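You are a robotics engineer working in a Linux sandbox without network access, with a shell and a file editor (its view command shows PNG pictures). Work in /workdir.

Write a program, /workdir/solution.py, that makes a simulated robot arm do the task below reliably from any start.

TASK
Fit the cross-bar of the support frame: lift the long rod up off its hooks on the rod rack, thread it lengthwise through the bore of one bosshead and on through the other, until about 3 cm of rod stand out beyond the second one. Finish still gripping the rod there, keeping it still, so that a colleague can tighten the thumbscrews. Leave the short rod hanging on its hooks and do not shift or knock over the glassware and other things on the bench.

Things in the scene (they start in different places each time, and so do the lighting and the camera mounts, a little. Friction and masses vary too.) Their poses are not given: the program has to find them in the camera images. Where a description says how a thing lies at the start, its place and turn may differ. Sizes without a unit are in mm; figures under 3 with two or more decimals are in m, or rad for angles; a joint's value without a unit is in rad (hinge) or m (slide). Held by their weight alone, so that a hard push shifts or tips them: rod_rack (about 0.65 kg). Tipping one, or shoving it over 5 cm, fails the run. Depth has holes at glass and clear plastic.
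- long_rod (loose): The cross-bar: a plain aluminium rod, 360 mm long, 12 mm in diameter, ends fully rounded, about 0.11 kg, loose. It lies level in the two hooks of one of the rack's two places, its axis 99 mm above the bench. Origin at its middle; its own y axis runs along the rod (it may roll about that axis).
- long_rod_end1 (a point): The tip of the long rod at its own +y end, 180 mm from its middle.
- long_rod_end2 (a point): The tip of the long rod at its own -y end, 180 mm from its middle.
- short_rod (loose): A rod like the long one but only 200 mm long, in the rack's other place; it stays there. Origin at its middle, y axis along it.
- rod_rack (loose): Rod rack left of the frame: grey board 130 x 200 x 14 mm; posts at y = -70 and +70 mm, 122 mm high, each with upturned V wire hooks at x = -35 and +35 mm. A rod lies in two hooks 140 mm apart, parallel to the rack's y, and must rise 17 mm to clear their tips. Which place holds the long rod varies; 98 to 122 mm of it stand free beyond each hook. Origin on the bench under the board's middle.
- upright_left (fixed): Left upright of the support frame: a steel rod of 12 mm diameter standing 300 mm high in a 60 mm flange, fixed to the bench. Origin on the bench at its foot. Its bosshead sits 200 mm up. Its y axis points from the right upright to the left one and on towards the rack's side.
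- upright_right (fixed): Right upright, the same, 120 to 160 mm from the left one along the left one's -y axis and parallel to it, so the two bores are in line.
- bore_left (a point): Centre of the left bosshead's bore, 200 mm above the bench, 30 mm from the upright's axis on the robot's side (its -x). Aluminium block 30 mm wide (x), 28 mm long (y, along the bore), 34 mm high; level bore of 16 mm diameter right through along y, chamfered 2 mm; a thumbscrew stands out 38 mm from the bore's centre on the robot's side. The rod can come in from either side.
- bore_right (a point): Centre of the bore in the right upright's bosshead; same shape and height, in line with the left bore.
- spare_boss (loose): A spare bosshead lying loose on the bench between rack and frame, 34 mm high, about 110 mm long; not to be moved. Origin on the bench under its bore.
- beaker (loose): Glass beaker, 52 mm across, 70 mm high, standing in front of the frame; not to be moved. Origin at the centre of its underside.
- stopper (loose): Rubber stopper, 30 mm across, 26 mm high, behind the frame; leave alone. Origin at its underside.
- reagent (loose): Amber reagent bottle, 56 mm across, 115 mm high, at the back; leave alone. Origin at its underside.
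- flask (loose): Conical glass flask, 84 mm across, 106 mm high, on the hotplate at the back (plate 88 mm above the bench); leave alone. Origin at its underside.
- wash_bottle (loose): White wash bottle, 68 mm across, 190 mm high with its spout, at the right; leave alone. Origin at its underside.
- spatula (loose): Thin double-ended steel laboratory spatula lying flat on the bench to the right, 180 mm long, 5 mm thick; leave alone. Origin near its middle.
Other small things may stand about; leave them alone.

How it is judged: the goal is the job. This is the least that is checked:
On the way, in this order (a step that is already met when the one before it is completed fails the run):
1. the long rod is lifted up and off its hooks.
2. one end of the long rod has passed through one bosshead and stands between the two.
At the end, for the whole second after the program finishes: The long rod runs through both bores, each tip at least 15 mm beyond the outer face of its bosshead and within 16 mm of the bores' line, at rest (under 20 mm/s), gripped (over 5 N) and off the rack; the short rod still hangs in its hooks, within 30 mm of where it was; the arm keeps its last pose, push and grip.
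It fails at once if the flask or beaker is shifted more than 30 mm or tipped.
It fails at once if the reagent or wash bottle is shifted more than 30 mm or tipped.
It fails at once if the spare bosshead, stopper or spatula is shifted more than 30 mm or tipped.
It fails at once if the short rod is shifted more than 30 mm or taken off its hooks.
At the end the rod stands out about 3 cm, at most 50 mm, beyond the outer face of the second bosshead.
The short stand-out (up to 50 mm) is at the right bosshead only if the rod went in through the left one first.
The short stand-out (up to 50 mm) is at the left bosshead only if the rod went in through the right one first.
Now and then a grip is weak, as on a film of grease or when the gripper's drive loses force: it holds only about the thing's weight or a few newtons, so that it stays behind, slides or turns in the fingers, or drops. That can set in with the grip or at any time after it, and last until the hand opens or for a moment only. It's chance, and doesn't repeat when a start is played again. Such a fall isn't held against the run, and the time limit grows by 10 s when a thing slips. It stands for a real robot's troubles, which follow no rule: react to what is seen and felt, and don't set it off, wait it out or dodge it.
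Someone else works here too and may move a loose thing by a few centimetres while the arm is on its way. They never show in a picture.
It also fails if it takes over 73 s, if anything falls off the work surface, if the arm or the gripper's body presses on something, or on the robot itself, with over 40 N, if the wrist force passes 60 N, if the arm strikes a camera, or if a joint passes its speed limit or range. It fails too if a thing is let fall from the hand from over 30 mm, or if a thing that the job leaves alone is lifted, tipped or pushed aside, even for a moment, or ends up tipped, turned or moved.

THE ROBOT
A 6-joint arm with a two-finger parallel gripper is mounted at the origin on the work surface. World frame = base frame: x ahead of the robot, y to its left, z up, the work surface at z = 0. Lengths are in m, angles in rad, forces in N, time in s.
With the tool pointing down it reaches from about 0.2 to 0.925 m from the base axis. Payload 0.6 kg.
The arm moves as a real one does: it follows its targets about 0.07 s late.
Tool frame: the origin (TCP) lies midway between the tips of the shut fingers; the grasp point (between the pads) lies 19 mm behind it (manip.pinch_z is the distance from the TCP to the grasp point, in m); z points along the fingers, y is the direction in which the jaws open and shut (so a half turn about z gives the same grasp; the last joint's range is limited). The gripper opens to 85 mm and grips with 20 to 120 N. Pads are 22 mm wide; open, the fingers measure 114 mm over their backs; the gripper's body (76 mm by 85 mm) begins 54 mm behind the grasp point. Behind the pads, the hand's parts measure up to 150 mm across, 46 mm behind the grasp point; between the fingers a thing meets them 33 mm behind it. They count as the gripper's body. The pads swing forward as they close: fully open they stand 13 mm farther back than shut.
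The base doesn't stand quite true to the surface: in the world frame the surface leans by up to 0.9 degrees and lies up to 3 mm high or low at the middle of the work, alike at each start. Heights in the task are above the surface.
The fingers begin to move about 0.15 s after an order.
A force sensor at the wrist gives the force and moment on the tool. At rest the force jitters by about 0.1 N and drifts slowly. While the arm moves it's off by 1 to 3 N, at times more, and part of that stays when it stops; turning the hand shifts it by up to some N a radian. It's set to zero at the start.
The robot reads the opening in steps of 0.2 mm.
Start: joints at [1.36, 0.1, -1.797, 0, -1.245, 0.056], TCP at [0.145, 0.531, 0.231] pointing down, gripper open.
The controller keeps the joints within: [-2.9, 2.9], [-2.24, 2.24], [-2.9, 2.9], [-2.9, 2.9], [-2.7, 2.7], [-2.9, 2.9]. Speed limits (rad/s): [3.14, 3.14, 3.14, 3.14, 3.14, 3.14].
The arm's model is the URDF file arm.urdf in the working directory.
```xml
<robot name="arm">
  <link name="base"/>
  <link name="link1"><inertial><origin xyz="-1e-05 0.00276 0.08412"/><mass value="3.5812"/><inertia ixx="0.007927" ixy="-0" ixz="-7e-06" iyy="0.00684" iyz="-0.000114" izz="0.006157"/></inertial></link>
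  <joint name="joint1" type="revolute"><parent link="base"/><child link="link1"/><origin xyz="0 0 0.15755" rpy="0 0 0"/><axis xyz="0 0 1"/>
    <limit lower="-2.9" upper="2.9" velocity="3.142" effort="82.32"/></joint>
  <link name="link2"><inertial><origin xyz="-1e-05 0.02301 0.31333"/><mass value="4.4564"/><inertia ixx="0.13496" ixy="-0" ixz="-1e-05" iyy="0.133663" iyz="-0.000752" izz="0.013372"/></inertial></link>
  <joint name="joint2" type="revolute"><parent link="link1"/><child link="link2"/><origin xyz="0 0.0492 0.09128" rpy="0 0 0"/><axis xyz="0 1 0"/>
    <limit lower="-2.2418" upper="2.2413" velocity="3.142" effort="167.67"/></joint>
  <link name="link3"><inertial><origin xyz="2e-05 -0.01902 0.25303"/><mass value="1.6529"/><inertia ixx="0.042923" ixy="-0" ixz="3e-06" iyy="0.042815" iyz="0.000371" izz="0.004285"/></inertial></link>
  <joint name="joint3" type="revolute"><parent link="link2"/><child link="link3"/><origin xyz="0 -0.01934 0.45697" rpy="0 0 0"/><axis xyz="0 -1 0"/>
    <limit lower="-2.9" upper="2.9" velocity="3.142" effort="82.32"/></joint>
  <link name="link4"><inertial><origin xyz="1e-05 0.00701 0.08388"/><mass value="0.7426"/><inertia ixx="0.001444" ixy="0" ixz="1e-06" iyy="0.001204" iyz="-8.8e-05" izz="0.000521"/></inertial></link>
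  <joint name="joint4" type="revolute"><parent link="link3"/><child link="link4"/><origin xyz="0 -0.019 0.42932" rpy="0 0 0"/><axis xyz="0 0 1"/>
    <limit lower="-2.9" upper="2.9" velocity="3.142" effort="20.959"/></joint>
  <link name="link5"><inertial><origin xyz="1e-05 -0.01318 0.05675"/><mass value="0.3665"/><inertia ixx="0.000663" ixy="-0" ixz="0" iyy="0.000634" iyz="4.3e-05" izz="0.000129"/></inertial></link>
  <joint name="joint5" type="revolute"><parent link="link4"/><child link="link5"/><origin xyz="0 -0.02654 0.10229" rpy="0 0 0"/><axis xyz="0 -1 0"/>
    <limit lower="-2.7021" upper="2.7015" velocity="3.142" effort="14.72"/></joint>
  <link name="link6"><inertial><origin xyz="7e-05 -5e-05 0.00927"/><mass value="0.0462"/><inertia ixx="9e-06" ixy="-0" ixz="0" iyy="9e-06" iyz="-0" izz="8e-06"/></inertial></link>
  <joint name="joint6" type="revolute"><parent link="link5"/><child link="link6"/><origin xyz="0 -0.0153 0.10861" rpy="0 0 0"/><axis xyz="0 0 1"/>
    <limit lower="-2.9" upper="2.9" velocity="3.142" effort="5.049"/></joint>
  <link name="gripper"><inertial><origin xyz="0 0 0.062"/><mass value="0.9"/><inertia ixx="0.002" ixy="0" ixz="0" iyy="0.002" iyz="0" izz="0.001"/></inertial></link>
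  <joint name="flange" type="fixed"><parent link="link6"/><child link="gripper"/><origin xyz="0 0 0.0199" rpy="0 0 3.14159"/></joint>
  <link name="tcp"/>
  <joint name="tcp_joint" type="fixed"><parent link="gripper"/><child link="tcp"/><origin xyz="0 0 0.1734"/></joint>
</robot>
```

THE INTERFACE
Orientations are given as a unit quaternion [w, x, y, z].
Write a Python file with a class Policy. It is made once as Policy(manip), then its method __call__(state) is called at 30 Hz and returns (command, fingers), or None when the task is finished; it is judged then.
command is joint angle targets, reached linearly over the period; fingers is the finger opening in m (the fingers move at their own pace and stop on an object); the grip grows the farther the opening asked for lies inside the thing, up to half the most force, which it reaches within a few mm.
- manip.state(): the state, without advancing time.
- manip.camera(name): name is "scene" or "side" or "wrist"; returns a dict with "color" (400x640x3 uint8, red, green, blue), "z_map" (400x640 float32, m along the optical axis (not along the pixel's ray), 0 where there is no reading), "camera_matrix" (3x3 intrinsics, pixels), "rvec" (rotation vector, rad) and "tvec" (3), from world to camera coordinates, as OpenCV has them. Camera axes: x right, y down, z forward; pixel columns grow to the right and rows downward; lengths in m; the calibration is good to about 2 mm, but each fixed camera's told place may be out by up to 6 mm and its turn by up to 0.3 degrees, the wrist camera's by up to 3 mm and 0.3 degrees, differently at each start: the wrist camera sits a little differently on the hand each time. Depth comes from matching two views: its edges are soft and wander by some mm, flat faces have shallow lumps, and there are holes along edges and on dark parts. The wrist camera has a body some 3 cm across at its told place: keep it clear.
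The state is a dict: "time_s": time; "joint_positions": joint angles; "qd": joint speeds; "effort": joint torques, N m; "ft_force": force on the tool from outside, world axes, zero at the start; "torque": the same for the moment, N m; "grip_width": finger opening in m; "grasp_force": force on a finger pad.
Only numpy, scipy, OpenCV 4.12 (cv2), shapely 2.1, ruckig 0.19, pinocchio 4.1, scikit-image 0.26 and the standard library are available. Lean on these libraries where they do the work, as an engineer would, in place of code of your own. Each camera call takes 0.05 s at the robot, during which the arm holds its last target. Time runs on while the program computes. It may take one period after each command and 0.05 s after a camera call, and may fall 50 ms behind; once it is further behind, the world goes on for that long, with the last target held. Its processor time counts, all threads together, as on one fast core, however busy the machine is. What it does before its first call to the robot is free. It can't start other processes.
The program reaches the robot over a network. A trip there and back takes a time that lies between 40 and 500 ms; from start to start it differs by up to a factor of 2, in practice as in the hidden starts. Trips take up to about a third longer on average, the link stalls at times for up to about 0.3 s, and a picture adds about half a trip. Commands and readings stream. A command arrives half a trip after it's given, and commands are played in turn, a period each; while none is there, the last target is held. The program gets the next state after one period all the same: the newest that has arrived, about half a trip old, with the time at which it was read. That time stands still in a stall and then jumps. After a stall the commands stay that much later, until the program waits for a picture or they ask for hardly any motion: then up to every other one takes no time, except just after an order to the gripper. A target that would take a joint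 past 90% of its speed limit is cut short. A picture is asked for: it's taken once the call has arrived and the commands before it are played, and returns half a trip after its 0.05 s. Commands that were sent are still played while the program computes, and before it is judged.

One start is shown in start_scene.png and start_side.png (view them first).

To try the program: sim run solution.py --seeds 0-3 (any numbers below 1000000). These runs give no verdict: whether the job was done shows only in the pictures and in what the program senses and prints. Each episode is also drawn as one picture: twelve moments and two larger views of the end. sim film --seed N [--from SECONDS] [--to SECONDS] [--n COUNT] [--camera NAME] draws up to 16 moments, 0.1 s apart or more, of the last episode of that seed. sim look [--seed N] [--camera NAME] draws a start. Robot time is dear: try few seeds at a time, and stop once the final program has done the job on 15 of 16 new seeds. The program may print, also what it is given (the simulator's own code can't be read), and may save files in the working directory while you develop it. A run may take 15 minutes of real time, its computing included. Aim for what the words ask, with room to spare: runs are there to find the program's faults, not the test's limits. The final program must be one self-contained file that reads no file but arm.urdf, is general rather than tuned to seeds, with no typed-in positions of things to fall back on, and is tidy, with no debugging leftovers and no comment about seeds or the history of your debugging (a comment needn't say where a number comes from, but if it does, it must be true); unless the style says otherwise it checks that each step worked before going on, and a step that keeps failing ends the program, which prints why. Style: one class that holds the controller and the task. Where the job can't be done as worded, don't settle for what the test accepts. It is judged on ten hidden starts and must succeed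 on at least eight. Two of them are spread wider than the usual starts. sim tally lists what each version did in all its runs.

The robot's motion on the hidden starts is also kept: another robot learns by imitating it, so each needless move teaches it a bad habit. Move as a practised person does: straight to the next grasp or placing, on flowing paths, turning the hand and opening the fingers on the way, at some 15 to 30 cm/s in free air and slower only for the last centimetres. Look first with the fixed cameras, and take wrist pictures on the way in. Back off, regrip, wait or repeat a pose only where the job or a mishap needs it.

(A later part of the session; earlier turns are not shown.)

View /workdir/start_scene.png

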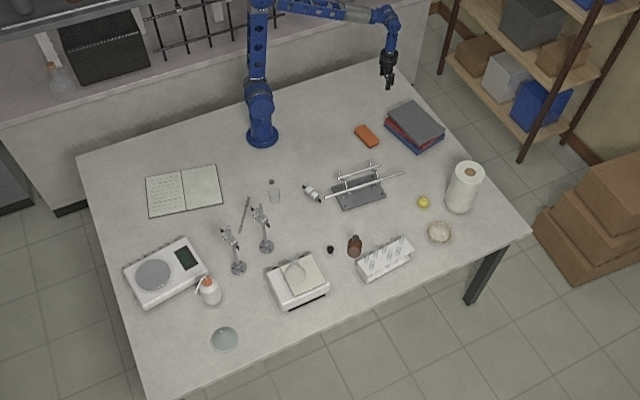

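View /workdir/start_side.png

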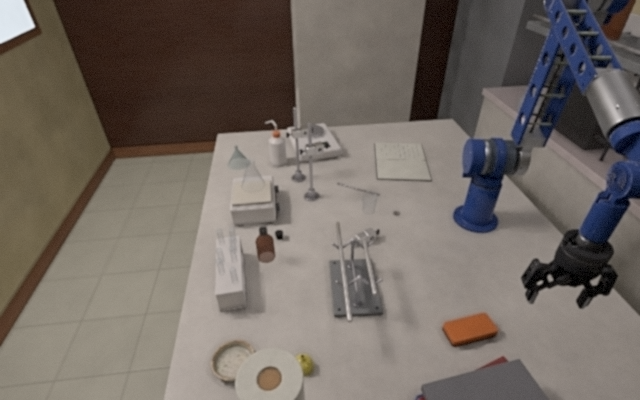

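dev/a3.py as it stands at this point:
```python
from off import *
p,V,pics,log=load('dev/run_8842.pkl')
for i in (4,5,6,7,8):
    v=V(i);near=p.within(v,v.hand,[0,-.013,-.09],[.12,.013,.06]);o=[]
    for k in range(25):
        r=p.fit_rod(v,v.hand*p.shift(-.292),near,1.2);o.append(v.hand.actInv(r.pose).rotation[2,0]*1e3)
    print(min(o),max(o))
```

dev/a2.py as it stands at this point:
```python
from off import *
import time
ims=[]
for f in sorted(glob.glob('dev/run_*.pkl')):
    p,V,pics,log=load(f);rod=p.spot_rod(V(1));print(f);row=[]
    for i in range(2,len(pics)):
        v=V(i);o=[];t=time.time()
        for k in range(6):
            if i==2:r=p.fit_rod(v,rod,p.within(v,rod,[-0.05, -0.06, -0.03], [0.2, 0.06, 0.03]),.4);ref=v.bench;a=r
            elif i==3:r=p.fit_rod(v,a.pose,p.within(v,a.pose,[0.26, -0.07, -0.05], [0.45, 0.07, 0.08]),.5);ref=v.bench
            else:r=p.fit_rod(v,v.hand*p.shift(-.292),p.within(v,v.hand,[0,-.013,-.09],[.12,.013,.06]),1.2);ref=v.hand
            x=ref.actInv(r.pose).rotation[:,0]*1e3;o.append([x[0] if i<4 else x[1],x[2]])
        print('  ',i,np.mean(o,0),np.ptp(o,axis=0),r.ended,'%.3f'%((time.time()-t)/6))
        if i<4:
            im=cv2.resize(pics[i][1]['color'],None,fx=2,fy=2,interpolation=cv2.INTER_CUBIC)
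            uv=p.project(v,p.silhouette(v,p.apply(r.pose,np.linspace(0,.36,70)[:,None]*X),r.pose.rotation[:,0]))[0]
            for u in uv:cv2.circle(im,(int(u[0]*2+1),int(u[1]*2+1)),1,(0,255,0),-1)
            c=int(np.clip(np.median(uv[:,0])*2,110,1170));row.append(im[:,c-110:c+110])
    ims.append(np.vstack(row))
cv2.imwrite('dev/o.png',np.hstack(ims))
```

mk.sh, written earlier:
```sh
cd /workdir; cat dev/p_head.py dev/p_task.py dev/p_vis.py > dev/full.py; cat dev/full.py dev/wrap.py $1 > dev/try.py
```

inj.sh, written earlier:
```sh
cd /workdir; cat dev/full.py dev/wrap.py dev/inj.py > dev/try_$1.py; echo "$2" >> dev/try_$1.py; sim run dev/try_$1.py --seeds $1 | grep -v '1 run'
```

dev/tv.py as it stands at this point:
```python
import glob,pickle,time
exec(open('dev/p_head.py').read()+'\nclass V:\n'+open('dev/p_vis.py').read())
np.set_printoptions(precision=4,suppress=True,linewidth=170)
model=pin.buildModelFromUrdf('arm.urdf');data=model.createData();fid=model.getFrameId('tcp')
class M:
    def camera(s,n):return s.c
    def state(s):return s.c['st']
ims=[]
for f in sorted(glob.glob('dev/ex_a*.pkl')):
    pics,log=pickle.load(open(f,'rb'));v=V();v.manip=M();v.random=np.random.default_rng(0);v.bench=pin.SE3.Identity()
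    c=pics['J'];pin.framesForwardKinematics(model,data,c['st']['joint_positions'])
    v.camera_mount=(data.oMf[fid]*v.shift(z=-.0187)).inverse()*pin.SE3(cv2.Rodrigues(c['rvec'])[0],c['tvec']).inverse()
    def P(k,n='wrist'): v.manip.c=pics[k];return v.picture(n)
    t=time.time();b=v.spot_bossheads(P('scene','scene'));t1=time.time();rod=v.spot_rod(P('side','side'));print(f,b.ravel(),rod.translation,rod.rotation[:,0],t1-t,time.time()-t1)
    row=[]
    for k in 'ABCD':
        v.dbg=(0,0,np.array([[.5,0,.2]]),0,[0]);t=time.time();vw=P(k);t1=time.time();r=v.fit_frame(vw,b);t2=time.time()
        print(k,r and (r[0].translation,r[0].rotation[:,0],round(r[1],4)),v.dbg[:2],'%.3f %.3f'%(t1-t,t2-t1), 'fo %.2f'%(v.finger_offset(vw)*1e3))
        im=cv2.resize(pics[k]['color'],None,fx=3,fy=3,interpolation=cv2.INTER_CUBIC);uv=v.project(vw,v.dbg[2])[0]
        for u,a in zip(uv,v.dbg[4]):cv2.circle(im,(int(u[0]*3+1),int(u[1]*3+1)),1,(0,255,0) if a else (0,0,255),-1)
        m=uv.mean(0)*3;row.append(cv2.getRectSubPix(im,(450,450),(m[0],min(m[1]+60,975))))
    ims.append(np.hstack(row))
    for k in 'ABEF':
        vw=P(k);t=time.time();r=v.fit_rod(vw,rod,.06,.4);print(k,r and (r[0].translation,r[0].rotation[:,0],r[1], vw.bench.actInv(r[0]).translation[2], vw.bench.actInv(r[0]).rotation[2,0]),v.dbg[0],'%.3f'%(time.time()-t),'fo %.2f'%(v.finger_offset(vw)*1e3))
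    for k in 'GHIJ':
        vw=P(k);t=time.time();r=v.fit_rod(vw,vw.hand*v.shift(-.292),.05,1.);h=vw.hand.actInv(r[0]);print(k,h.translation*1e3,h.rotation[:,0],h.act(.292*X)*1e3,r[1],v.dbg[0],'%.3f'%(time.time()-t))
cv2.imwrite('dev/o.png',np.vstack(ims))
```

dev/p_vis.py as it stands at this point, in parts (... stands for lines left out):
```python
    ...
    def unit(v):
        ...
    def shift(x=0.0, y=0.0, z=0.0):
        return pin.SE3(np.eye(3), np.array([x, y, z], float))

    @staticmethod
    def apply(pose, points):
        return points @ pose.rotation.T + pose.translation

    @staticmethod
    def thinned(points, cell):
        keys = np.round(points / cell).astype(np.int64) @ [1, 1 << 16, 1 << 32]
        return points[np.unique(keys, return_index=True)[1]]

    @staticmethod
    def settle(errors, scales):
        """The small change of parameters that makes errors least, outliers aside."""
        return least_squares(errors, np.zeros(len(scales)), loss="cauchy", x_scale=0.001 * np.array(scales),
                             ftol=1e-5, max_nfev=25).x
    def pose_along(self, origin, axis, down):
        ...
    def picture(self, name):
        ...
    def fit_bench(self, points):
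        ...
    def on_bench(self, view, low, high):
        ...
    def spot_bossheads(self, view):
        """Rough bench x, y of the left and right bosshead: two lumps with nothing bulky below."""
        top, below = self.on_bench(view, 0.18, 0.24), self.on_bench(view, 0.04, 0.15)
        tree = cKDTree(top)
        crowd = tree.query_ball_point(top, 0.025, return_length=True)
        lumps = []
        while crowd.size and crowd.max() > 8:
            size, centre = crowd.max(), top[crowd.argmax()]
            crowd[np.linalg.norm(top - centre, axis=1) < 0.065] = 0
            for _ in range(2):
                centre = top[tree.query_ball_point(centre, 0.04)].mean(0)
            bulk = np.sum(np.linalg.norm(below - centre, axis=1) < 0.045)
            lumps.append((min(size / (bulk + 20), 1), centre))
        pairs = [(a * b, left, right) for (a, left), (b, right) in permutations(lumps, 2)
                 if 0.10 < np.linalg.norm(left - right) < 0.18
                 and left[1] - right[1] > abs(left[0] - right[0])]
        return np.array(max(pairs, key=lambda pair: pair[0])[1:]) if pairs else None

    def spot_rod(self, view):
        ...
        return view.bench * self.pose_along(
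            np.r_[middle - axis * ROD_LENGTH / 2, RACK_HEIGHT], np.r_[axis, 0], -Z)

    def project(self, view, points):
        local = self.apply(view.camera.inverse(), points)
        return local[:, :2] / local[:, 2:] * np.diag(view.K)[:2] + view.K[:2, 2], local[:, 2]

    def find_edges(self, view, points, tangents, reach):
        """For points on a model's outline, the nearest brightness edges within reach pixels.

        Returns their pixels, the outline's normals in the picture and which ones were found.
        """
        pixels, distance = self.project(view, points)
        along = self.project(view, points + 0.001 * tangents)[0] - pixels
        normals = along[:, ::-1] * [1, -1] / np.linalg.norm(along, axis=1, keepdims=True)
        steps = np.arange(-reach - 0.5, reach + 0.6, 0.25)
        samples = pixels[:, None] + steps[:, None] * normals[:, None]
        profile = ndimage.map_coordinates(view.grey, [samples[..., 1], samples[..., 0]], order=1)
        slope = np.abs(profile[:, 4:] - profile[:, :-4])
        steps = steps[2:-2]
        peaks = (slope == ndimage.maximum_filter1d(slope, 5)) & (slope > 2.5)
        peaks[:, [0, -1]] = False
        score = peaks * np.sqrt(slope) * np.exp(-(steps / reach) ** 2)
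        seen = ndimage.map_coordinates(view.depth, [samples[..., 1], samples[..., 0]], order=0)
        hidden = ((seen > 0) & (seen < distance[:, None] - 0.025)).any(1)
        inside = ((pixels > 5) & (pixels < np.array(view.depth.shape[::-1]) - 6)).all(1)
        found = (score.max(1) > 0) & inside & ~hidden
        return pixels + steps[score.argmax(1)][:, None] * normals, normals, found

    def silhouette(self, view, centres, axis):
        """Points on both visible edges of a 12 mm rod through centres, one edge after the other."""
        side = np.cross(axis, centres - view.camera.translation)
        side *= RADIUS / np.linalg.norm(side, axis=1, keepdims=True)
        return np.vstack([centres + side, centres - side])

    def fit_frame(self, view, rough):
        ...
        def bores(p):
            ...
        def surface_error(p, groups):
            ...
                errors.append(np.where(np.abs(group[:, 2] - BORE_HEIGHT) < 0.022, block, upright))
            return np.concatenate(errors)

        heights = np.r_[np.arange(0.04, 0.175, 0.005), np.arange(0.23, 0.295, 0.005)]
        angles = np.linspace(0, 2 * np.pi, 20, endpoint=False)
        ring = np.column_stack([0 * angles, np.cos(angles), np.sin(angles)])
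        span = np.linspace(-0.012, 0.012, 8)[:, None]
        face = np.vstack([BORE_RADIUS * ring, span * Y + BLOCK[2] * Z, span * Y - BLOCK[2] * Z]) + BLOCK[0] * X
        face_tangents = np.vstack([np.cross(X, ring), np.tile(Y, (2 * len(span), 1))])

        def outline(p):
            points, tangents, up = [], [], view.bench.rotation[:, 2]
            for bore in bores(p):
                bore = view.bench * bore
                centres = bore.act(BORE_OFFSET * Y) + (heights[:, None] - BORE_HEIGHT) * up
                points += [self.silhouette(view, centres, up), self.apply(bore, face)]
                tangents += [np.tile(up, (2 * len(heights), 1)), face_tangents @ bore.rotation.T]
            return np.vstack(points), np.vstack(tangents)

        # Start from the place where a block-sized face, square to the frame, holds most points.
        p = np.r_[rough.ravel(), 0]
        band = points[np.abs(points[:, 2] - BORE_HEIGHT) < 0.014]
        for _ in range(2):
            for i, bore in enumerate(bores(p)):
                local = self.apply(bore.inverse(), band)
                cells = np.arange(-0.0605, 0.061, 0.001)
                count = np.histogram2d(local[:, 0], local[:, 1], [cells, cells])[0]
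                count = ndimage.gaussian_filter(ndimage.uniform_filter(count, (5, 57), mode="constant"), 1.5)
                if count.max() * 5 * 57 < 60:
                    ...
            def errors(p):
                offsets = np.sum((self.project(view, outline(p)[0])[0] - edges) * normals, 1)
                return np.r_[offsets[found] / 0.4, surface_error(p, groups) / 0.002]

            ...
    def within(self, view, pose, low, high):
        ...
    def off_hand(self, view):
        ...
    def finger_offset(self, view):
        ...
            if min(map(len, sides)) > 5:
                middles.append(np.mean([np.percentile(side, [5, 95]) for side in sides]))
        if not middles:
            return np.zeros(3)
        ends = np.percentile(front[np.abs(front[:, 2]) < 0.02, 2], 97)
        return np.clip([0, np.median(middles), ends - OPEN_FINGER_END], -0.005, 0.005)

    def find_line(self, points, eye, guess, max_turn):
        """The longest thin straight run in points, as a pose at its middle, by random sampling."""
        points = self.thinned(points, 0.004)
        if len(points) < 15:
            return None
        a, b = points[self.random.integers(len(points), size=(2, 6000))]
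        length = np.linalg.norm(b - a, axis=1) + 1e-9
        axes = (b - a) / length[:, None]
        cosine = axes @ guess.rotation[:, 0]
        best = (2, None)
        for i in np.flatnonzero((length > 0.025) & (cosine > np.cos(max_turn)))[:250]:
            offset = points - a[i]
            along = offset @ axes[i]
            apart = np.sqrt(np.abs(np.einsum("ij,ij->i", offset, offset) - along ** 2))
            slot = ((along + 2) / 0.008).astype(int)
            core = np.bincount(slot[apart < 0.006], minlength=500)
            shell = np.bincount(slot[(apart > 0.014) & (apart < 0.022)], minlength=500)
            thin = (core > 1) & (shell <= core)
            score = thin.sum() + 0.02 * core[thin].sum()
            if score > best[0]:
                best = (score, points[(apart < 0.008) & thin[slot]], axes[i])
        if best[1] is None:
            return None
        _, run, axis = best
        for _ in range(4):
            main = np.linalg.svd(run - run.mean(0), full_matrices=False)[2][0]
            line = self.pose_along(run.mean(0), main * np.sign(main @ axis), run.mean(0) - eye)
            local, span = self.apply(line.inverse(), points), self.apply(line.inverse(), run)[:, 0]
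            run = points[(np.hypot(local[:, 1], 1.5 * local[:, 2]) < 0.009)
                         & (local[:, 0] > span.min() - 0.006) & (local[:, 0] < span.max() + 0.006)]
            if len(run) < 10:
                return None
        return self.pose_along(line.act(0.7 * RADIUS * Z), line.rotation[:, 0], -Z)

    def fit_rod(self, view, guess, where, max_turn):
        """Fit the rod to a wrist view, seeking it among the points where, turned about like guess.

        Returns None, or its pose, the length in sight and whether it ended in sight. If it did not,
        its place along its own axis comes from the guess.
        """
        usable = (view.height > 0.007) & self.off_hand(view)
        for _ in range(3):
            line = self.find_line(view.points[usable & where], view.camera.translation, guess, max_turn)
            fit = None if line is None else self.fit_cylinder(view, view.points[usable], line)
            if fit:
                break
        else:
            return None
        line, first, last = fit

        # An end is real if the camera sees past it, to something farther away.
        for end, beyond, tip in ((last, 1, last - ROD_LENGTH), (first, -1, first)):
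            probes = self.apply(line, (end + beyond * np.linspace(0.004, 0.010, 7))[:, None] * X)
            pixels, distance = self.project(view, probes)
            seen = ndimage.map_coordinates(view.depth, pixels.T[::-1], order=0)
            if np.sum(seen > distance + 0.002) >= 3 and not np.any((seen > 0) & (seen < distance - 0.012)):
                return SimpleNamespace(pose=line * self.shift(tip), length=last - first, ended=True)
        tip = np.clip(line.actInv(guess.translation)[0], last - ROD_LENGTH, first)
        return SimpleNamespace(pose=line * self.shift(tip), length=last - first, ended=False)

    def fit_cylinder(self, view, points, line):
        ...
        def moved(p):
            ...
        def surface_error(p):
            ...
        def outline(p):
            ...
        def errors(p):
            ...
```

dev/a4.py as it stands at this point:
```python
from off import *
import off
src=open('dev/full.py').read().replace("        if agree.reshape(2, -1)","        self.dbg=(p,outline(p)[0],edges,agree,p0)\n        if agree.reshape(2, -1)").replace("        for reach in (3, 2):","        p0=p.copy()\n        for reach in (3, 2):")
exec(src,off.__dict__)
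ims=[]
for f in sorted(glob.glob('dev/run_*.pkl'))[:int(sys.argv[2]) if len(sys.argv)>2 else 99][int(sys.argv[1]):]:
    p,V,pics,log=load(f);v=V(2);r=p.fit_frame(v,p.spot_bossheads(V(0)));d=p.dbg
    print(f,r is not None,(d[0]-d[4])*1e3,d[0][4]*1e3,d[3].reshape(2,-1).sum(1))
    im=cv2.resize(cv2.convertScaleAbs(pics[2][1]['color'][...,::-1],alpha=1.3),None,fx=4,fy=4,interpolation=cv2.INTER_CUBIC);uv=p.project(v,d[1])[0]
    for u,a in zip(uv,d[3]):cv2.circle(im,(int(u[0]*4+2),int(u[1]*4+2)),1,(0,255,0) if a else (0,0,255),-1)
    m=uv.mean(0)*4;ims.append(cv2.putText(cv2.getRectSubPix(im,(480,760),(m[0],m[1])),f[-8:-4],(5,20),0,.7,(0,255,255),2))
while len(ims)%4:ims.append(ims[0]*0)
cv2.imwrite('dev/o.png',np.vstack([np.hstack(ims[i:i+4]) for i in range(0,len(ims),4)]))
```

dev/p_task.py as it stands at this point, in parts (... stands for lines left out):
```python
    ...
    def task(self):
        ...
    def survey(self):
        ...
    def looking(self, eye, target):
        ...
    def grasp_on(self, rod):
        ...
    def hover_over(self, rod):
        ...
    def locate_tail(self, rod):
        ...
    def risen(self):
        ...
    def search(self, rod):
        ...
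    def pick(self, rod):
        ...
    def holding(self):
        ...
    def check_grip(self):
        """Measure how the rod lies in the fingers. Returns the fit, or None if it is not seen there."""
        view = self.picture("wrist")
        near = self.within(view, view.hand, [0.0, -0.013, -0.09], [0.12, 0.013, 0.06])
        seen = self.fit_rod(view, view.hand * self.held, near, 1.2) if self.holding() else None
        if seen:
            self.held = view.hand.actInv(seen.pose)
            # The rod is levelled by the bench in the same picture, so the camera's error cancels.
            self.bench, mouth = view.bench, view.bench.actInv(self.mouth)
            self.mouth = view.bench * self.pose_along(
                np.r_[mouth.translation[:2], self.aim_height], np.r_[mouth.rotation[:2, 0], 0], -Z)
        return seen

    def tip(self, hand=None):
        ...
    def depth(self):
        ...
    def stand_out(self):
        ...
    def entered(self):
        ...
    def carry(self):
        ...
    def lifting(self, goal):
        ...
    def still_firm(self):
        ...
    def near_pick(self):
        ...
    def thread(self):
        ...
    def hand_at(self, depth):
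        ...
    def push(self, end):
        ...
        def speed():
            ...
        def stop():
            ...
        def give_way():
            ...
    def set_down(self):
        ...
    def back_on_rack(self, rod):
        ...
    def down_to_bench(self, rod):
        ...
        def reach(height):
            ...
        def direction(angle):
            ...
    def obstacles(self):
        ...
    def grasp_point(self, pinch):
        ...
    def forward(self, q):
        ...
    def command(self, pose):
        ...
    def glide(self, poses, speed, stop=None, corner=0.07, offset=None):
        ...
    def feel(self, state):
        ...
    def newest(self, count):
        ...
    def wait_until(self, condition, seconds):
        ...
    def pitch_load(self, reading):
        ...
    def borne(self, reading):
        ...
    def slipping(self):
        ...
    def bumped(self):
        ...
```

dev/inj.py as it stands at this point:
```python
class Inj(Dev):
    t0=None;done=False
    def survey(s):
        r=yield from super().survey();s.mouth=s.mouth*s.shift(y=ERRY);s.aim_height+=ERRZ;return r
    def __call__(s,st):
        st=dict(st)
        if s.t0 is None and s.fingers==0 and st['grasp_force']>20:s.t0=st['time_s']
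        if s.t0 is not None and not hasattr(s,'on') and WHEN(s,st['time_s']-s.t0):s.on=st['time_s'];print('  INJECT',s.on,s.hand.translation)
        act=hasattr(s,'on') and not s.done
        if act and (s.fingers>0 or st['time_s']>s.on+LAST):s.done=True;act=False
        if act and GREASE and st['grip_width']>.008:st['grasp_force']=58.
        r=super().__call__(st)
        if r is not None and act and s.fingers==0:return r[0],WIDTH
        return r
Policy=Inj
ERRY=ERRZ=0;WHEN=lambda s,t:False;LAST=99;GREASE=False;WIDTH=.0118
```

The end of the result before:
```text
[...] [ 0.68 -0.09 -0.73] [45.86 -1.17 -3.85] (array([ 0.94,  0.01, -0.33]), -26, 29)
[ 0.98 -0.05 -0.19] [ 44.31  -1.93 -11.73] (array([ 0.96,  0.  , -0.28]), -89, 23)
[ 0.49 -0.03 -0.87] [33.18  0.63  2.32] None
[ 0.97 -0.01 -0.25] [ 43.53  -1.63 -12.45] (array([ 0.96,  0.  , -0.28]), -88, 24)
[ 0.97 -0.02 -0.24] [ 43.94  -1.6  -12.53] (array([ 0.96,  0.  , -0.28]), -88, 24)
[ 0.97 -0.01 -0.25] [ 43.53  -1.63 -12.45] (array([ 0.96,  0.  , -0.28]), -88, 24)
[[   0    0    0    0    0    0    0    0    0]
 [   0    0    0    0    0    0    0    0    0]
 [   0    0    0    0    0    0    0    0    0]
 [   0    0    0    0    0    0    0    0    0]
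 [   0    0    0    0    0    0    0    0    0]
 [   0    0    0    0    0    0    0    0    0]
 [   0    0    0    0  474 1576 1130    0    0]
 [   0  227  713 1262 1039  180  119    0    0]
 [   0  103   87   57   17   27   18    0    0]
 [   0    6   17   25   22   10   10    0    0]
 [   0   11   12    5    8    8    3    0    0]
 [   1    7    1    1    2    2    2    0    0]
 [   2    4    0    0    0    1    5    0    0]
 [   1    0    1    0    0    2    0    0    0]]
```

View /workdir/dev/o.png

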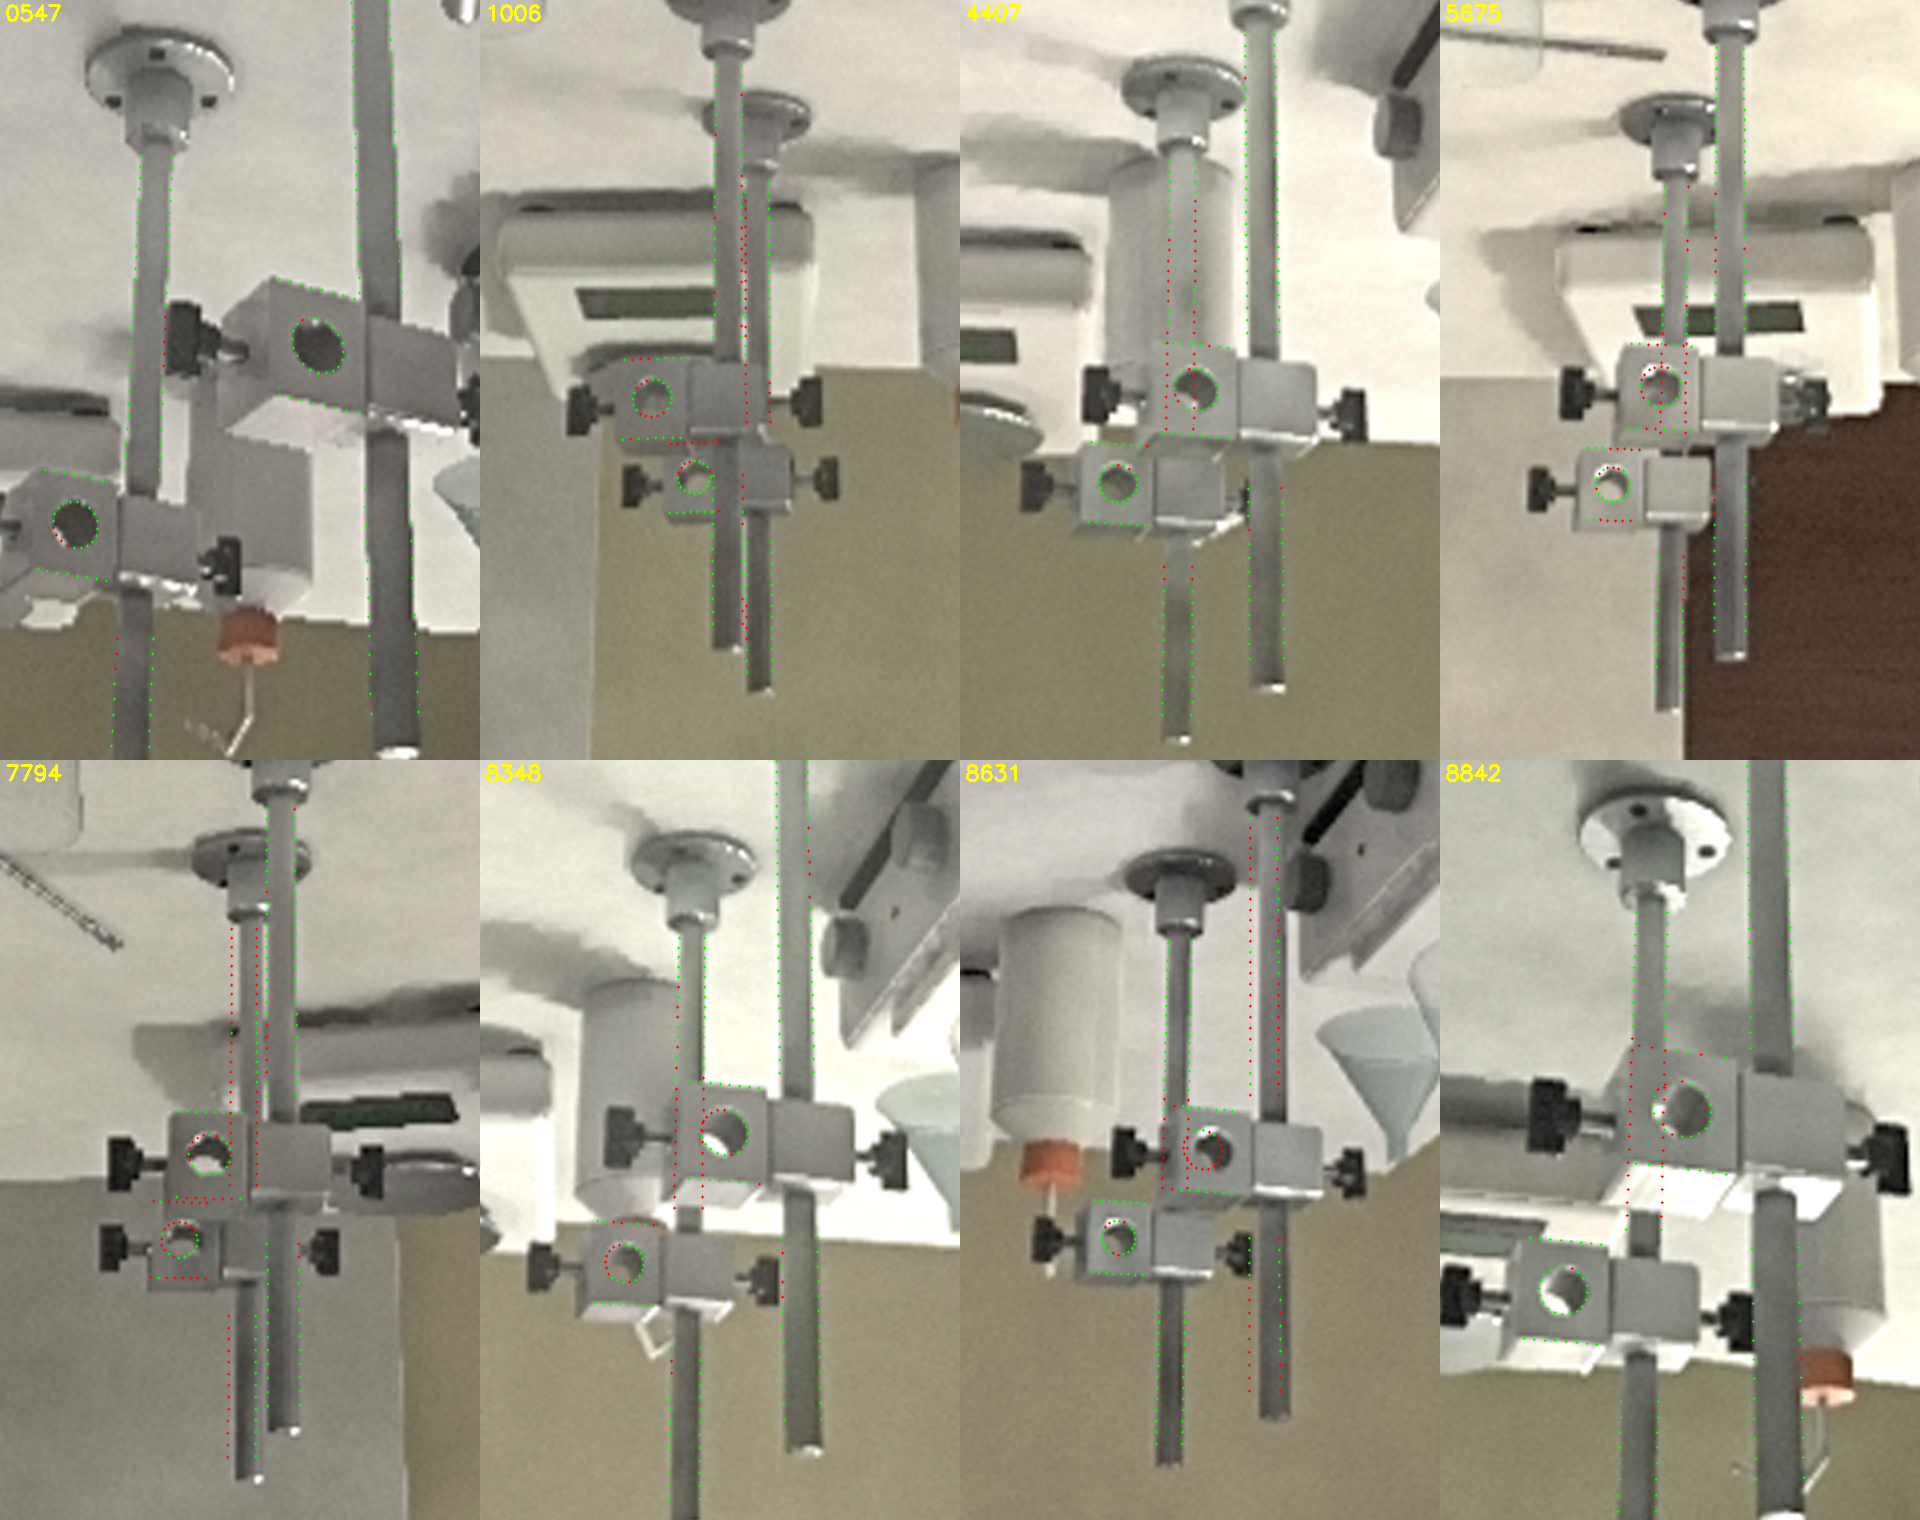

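```bash
cd /workdir; python - <<'E'
s=open('dev/p_vis.py').read()
a=s.index("    def find_edges(");b=s.index("    def silhouette(")
s=s[:a]+'''    def edge_profiles(self, view, points, tangents, steps):
        """Brightness steps across a model's outline, at the given pixel distances from it.

        Returns the outline's pixels, its normals and the steps' sizes, zero where it is out of sight.
        """
        pixels, distance = self.project(view, points)
        along = self.project(view, points + 0.001 * tangents)[0] - pixels
        normals = along[:, ::-1] * [1, -1] / np.linalg.norm(along, axis=1, keepdims=True)

        def sample(image, offset, order):
            at = pixels[:, None] + (steps + offset)[:, None] * normals[:, None]
            return ndimage.map_coordinates(image, [at[..., 1], at[..., 0]], order=order)

        seen = sample(view.depth, 0, 0)
        hidden = ((seen > 0) & (seen < distance[:, None] - 0.025)).any(1)
        inside = ((pixels > 5) & (pixels < np.array(view.depth.shape[::-1]) - 6)).all(1)
        sizes = np.abs(sample(view.grey, 0.5, 1) - sample(view.grey, -0.5, 1))
        return pixels, normals, sizes * (inside & ~hidden)[:, None]

    def find_edges(self, view, points, tangents, reach):
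        """The edges within reach pixels of an outline: their pixels, normals and which were found."""
        steps = np.arange(-reach, reach + 0.1, 0.25)
        pixels, normals, sizes = self.edge_profiles(view, points, tangents, steps)
        peaks = (sizes == ndimage.maximum_filter1d(sizes, 5)) & (sizes > 2.5)
        peaks[:, [0, -1]] = False
        score = peaks * np.sqrt(sizes) * np.exp(-(steps / reach) ** 2)
        return pixels + steps[score.argmax(1)][:, None] * normals, normals, score.max(1) > 0

'''+s[b:]
s=s.replace('''        face = np.vstack([BORE_RADIUS * ring, span * Y + BLOCK[2] * Z, span * Y - BLOCK[2] * Z]) + BLOCK[0] * X
        face_tangents = np.vstack([np.cross(X, ring), np.tile(Y, (2 * len(span), 1))])
''','''        face = BLOCK[0] * X + np.vstack([BORE_RADIUS * ring, span * Y + BLOCK[2] * Z,
                                         span * Y - BLOCK[2] * Z, span * Z - BLOCK[1] * Y])
        face_tangents = np.vstack([np.cross(X, ring), np.repeat([Y, Y, Z], len(span), axis=0)])
''')
s=s.replace('''        for reach in (3, 2):
            edges, normals, found = self.find_edges(view, *outline(p), reach)
''','''
        # Depth edges wander by some pixels: slide each outline sideways onto the colour edges.
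        sideways = np.r_[np.tile(self.unit(np.cross(Z, np.r_[p[:2], 0] - eye))[:2], 2), 0]
        slides = np.arange(-0.011, 0.0111, 0.0005)
        match = [np.sqrt(self.edge_profiles(view, *outline(p + slide * sideways), np.zeros(1))[2])
                 .reshape(2, -1).sum(1) for slide in slides]
        p = p + np.r_[np.repeat(slides[np.argmax(match, axis=0)], 2), 0] * sideways
        for reach in (2, 2):
            edges, normals, found = self.find_edges(view, *outline(p), reach)
''').replace("for reach in (2, 2):\n            edges, normals, found = self.find_edges(view, *outline(p), reach)","for _ in range(2):\n            edges, normals, found = self.find_edges(view, *outline(p), 2)")
s=s.replace("surface_error(p, groups) / 0.002]","surface_error(p, groups) / 0.003]")
s=s.replace('''    def thinned(points, cell):
        keys = np.round(points / cell).astype(np.int64) @ [1, 1 << 16, 1 << 32]
        return points[np.unique(keys, return_index=True)[1]]
''','''    def thinned(points, cell, least=1):
        """One point for each cell of space that holds at least so many."""
        keys = np.round(points / cell).astype(np.int64) @ [1, 1 << 16, 1 << 32]
        _, first, count = np.unique(keys, return_index=True, return_counts=True)
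        return points[first[count >= np.broadcast_to(least, len(points))[first]]]
''')
s=s.replace("def find_line(self, points, eye, guess, max_turn):","def find_line(self, view, points, guess, max_turn):")
s=s.replace('''        points = self.thinned(points, 0.004)
''','''        eye, cell = view.camera.translation, 0.004
        # A cell on a real surface fills a fair share of its pixels; stray points off edges do not.
        pixels = (cell * view.K[0, 0] / np.linalg.norm(points - eye, axis=1)) ** 2
        points = self.thinned(points, cell, 0.15 * pixels)
''')
s=s.replace("self.find_line(view.points[usable & where], view.camera.translation, guess, max_turn)","self.find_line(view, view.points[usable & where], guess, max_turn)")
open('dev/p_vis.py','w').write(s)
s=open('dev/p_task.py').read()
s=s.replace('''        if seen:
            self.held = view.hand.actInv(seen.pose)
            # The rod is levelled by the bench in the same picture, so the camera's error cancels.
            self.bench, mouth = view.bench, view.bench.actInv(self.mouth)
            self.mouth = view.bench * self.pose_along(
                np.r_[mouth.translation[:2], self.aim_height], np.r_[mouth.rotation[:2, 0], 0], -Z)
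''','''        if not seen or np.linalg.norm(seen.pose.actInv(view.hand.translation)[1:]) > 0.025:
            return None
        self.held = view.hand.actInv(seen.pose)
        # The bores are levelled by the bench in the same picture, so the camera's error cancels.
        self.bench, mouth = view.bench, view.bench.actInv(self.mouth)
        self.mouth = view.bench * self.pose_along(
            np.r_[mouth.translation[:2], self.aim_height], np.r_[mouth.rotation[:2, 0], 0], -Z)
''')
open('dev/p_task.py','w').write(s)
E
sh dev/mk.sh; sed -i 's/replace("        for reach in (3, 2):","        p0=p.copy()\\n        for reach in (3, 2):")/replace("        # Depth edges wander by some","        p0=p.copy()\\n        #")/' dev/a4.py; python dev/a3.py; OMP_NUM_THREADS=1 python dev/a2.py | awk '{printf "%s%s", $0, /pkl/?"":" | "} END{print ""}' | sed 's/dev/\ndev/g;s/  */ /g'; python dev/a4.py 0
```

View /workdir/dev/o.png

```text
-16.8595003547241 -16.8595003547241
-283.35356531061404 -283.35356531061404
-286.30487659212514 -286.30487659212514
-285.3597646395095 -285.3597646395095
-286.7845072435185 -286.7845072435185

dev/run_0547.pkl 2 [-353.9 1.98] [0.01 0. ] True 0.047 | 3 [-362.9 -1.51] [0. 0.] True 0.038 | 4 [ 1.51 -14.73] [0.08 0.03] True 0.040 | 5 [ 1.14 -31.65] [0. 0.] True 0.043 | 
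dev/run_1006.pkl 2 [-201.92 6.73] [0. 0.] True 0.043 | 3 [-200.46 -0.1 ] [0.05 0.3 ] True 0.041 | 4 [ -2.46 -12.26] [0. 0.] True 0.040 | 5 [-15.56 -12.1 ] [0. 0.] True 0.041 | 
dev/run_4407.pkl 2 [-110.58 9.83] [0. 0.] True 0.045 | 3 [-105.54 0.78] [0.07 0.08] True 0.043 | 4 [ 1.48 -13.85] [0. 0.] True 0.045 | 5 [ 1.63 -11.82] [0. 0.] True 0.041 | 
dev/run_5675.pkl 2 [43.84 6.65] [0. 0.] True 0.040 | 3 [51.65 -0.18] [0. 0.] True 0.047 | 4 [ -6.57 -15.48] [0. 0.] True 0.038 | 5 [ -9.17 -12.72] [0. 0.] True 0.037 | 
dev/run_7794.pkl 2 [271.87 11.42] [0. 0.] True 0.038 | 3 [285.58 0.68] [0. 0.] True 0.043 | 4 [ -3.81 -12.99] [0. 0.] True 0.040 | 5 [ -3.21 -12.39] [0. 0.] True 0.040 | 
dev/run_8348.pkl 2 [-260.85 6.64] [0. 0.] True 0.044 | 3 [-256.34 0.36] [0.05 0.64] True 0.041 | 4 [ -2.65 -11.85] [0. 0.] True 0.041 | 5 [ -3.28 -11.58] [0. 0.] True 0.042 | 6 [ -5.65 -11.61] [0. 0.] True 0.045 | 7 [ 0.22 -12.09] [0. 0.] True 0.039 | 
dev/run_8631.pkl 2 [-108.86 0.9 ] [0. 0.] True 0.042 | 3 [-104.66 0.59] [0. 0.] True 0.041 | 4 [ 2.42 -13.24] [0. 0.] True 0.044 | 5 [ 8.15 -12.59] [0. 0.] True 0.039 | 6 [12.92 -6.47] [0. 0.] True 0.041 | 7 [-12.23 -7.19] [0. 0.] True 0.044 | 8 [ 12.57 -31.84] [0. 0.] True 0.045 | 
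dev/run_8842.pkl 2 [-415.65 9.27] [0. 0.] True 0.047 | 3 [-423.91 0.6 ] [0. 0.] True 0.041 | 4 [ -0.35 -16.86] [0. 0.] True 0.040 | 5 [ 0.59 -283.35] [0. 0.] True 0.038 | 6 [ 0.95 -286.3 ] [0. 0.] True 0.038 | 7 [ 0.96 -285.36] [0. 0.] True 0.042 | 8 [ 0.28 -286.78] [0. 0.] True 0.038 | 9 [ -1.1 -291.16] [0. 0.] True 0.043 | 
dev/run_0547.pkl True [-0.07 -0.35  0.86 -0.26  0.41] -0.1530216524091186 [122. 109.]
dev/run_1006.pkl True [-3.96 -1.86 -3.27 -0.95  1.54] 0.12689547539603982 [91. 78.]
dev/run_4407.pkl True [-0.82 -0.94  3.61 -1.41  1.01] 0.878372413296357 [115.  78.]
dev/run_5675.pkl True [-2.95 -1.11  3.77 -1.69  0.95] -0.021611518215613964 [105.  81.]
dev/run_7794.pkl True [-4.1  -1.35  3.61 -2.6   2.18] -0.10923882151010336 [108.  58.]
dev/run_8348.pkl True [ 3.97  0.73 -3.47  0.15  0.32] 0.6011212478418945 [112.  84.]
dev/run_8631.pkl True [ 6.25 -0.33  2.86  0.45  0.68] 0.23301683197957151 [107. 101.]
dev/run_8842.pkl True [-0.6  -0.24 -1.98 -0.51  0.4 ] -0.7344388015696818 [113.  92.]
```

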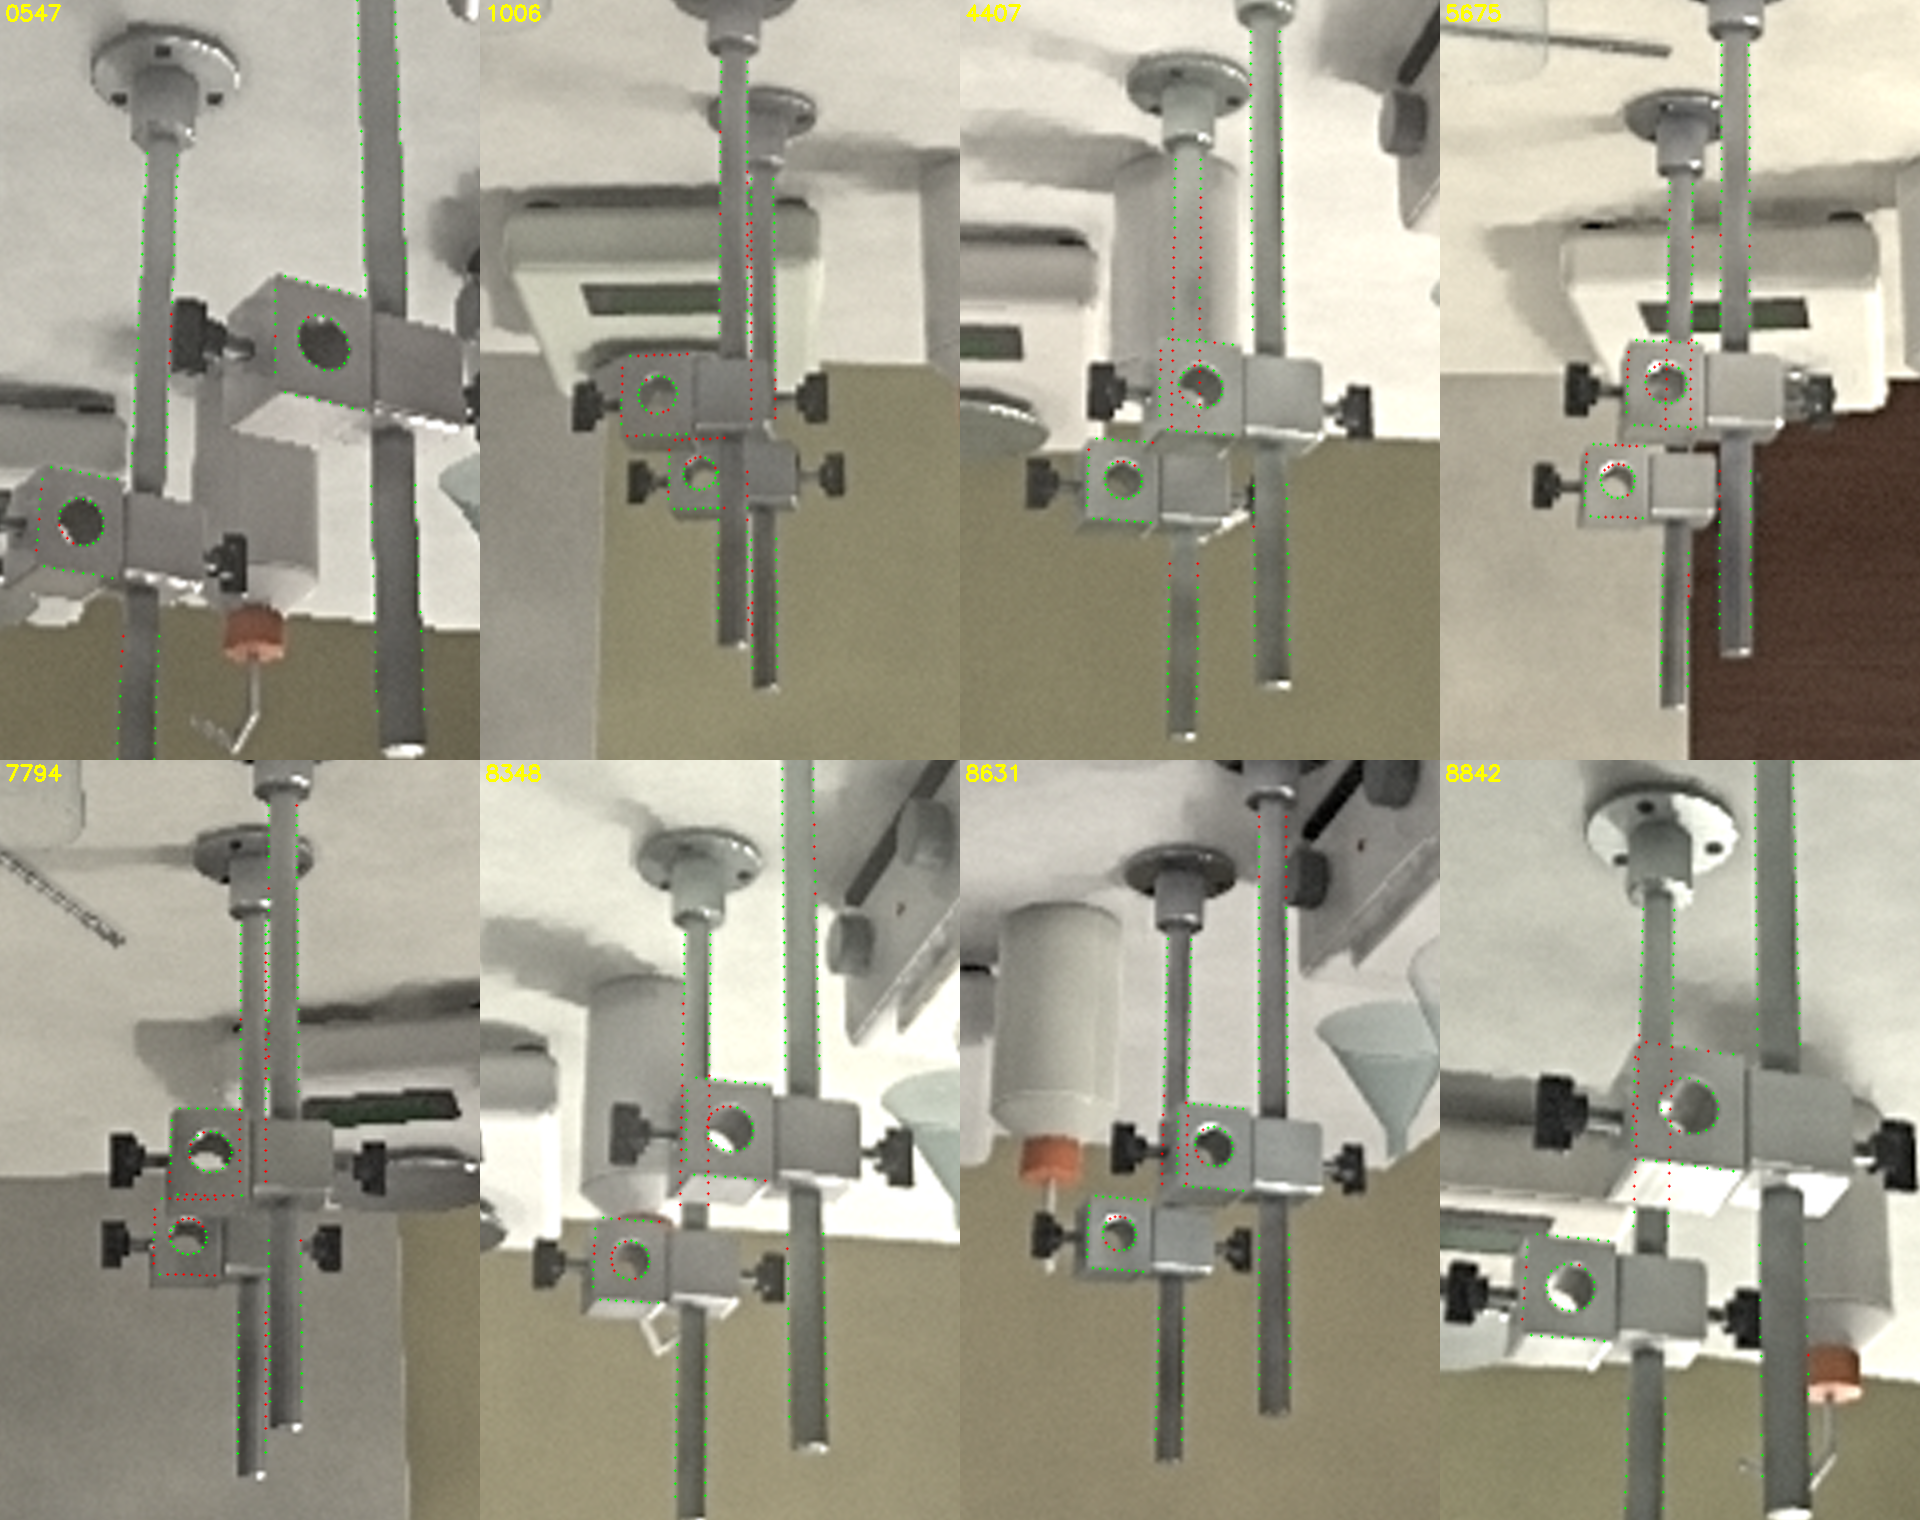

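```bash
cd /workdir; sed -i "s/if s.t0 is None and s.fingers==0 and st\['grasp_force'\]>20/if s.t0 is None and s.fingers==0 and st['grip_width']<.03/" dev/inj.py
sh dev/inj.sh 17 "WHEN=lambda s,t:True;GREASE=True;WIDTH=.0119"; sh dev/inj.sh 14 "WHEN=lambda s,t:t>1.7;GREASE=True;WIDTH=.0119"; sh dev/inj.sh 11 "WHEN=lambda s,t:s.held is not None and s.depth()>.06;WIDTH=.0119"
```

```text
seed 17: ran (19.4 s, 0.53 s of it while the program computed)
  peaks (forces smoothed over 0.04 s; joint_speed as a share of its limit): {'wrist_N': 1.94, 'joint_speed': 0.22}
  printed:
      INJECT 6.4917 [0.4738 0.3806 0.1018]
      t 6.6 pick True moved [ 1.8332 -2.7689 -0.2967] at [0.4738 0.3806 0.1018] m [-0.0012 -0.0137 -0.0017]
      t 7.9 grip True [-257.3083   -7.2888  133.0246] pitch -0.462 gf 5 load -0.014 tip [ 241.4936 -102.6637  139.7448]
      t 7.9 set_down False False [0.4962 0.3485 0.1958]
      t 9.3 down [0.4701 0.3802 0.1018] [-0.1936  0.981   0.0077]
    Taking a new grip.
      t 10.7 pick True moved [-1.742  -0.538  -1.8481] at [0.4711 0.3804 0.1019] m [ 0.0195 -0.0036  0.0302]
      t 13.0 grip True [-291.5191   -4.9002    2.3655] pitch -0.014 gf 58 load 0.141 tip [35.4828 -3.4403  3.6666]
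      t 17.7 push True gave -1.4 m [-0.0101  0.0978 -0.023 ]
      t 18.0 grip True [-291.6459   -4.8532    2.015 ] pitch -0.013 gf 58 load 0.141 tip [-202.8182    0.0511   -0.8753]
    The rod stands out 30 mm beyond the second bosshead.
    log 8631 weak samples 10 spacing 0.145
seed 17 drawn, picture: /workdir/pics/film_25_17.png
seed 14: ran (21.12 s, 0.79 s of it while the program computed)
  peaks (forces smoothed over 0.04 s; joint_speed as a share of its limit): {'wrist_N': 21.1, 'joint_speed': 0.25}
  printed:
      t 6.4 pick True moved [ 1.4358 -0.8933  2.834 ] at [0.4803 0.3941 0.1007] m [-0.0804  0.0098 -0.0163]
      INJECT 7.9833 [0.4189 0.2064 0.2012]
      t 8.9 grip True [-202.294    -1.0235  198.8071] pitch -0.697 gf 1 load 0.036 tip [131.5852   5.3019 199.0266]
      t 8.9 set_down False False [0.3888 0.1143 0.2012]
      t 11.1 down [0.4096 0.1781 0.0234] [-0.3604  0.9327  0.0113]
    Taking a new grip.
      t 12.9 pick True moved [-0.6639 -0.7626  5.2685] at [0.4056 0.1866 0.0209] m [ 1.0228 -0.0926  0.0144]
      t 13.3 grip True [-292.1028   -0.0087   13.0233] pitch 0.001 gf 62 load -0.043 tip [110.4195  82.5421 194.4517]
      t 13.4 set_down False True [0.4056 0.1866 0.0209]
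      t 13.4 down [0.4056 0.1866 0.0209] [-0.3626  0.9319  0.0114]
    Taking a new grip.
      t 14.8 pick True moved [ 0.2509 -0.5389 12.7262] at [0.4052 0.1866 0.0209] m [ 1.163  -0.1643  0.0085]
      t 15.2 grip True [-291.6764   -0.3576   12.8158] pitch 0.002 gf 62 load -0.025 tip [111.0318  82.1658 194.8986]
      t 15.4 set_down False True [0.4052 0.1866 0.0209]
      t 15.4 down [0.4052 0.1866 0.0209] [-0.3638  0.9314  0.0132]
    Taking a new grip.
      t 16.9 pick True moved [-0.0668  0.0888 12.6672] at [0.4054 0.1869 0.0209] m [ 1.3048 -0.045  -0.0083]
      t 17.2 grip True [-291.8742   -1.0138   13.1601] pitch 0.000 gf 9 load -0.009 tip [111.053   82.1984 194.7259]
      t 17.2 set_down False True [0.4054 0.1869 0.0209]
      t 17.3 down [0.4054 0.1869 0.0209] [-0.3649  0.931   0.0116]
    Taking a new grip.
      t 18.7 pick True moved [-0.1144  0.235  12.7084] at [0.4058 0.1871 0.0209] m [ 1.3489  0.0513 -0.0528]
      t 18.9 grip True [-292.2451    0.5823   13.1837] pitch 0.000 gf 61 load -0.190 tip [110.9697  83.7831 194.9382]
      t 19.1 set_down False True [0.4058 0.1871 0.0209]
      t 19.2 down [0.4058 0.1871 0.0209] [-0.3635  0.9315  0.0122]
    Taking a new grip.
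    Giving up: no grip on the rod lasted until it was through both bores
    log 1006 weak samples 23 spacing 0.138
seed 14 drawn, picture: /workdir/pics/film_26_14.png
seed 11: ran (18.05 s, 0.51 s of it while the program computed)
  peaks (forces smoothed over 0.04 s; joint_speed as a share of its limit): {'wrist_N': 1.68, 'joint_speed': 0.28}
  printed:
      t 6.8 pick True moved [ 0.6954 -3.6912  3.026 ] at [0.5128 0.3998 0.0993] m [-0.1776  0.0253 -0.1008]
      t 9.0 grip True [-291.1372    0.4887    1.4227] pitch -0.013 gf 58 load 0.137 tip [35.87    0.5952  0.5445]
      INJECT 10.975 [0.4695 0.0937 0.1975]
      t 11.5 push False gave -2.0 m [-0.0125  0.029  -0.003 ]
      t 11.8 grip True [-291.0129   -0.1402    5.5137] pitch -0.027 gf 1 load 0.032 tip [-115.8137   -0.6239    3.6986]
      t 13.7 push True gave 0.0 m [ 0.002   0.0099 -0.0032]
      t 14.1 grip True [-290.7689   -0.6289    7.716 ] pitch -0.035 gf 1 load 0.017 tip [-181.0256   -0.5021    2.069 ]
      t 14.1 set_down True False [ 0.4474 -0.0228  0.1965]
      t 14.1 down [ 0.4474 -0.0228  0.1965] [ 0.1878  0.9819 -0.0235]
    Taking a new grip.
      t 15.9 pick True moved [-0.1364  1.2784  4.1048] at [ 0.4485 -0.022   0.1932] m [ 0.0215  0.0265 -0.0061]
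      t 16.2 push True gave 0.0 m [0.0135 0.0172 0.0096]
      t 16.6 grip True [-292.3035   -0.0276    0.5375] pitch -0.007 gf 58 load 0.085 tip [-181.5139    0.0565    2.1324]
    The rod stands out 30 mm beyond the second bosshead.
    log 7794 weak samples 72 spacing 0.123
seed 11 drawn, picture: /workdir/pics/film_27_11.png
```

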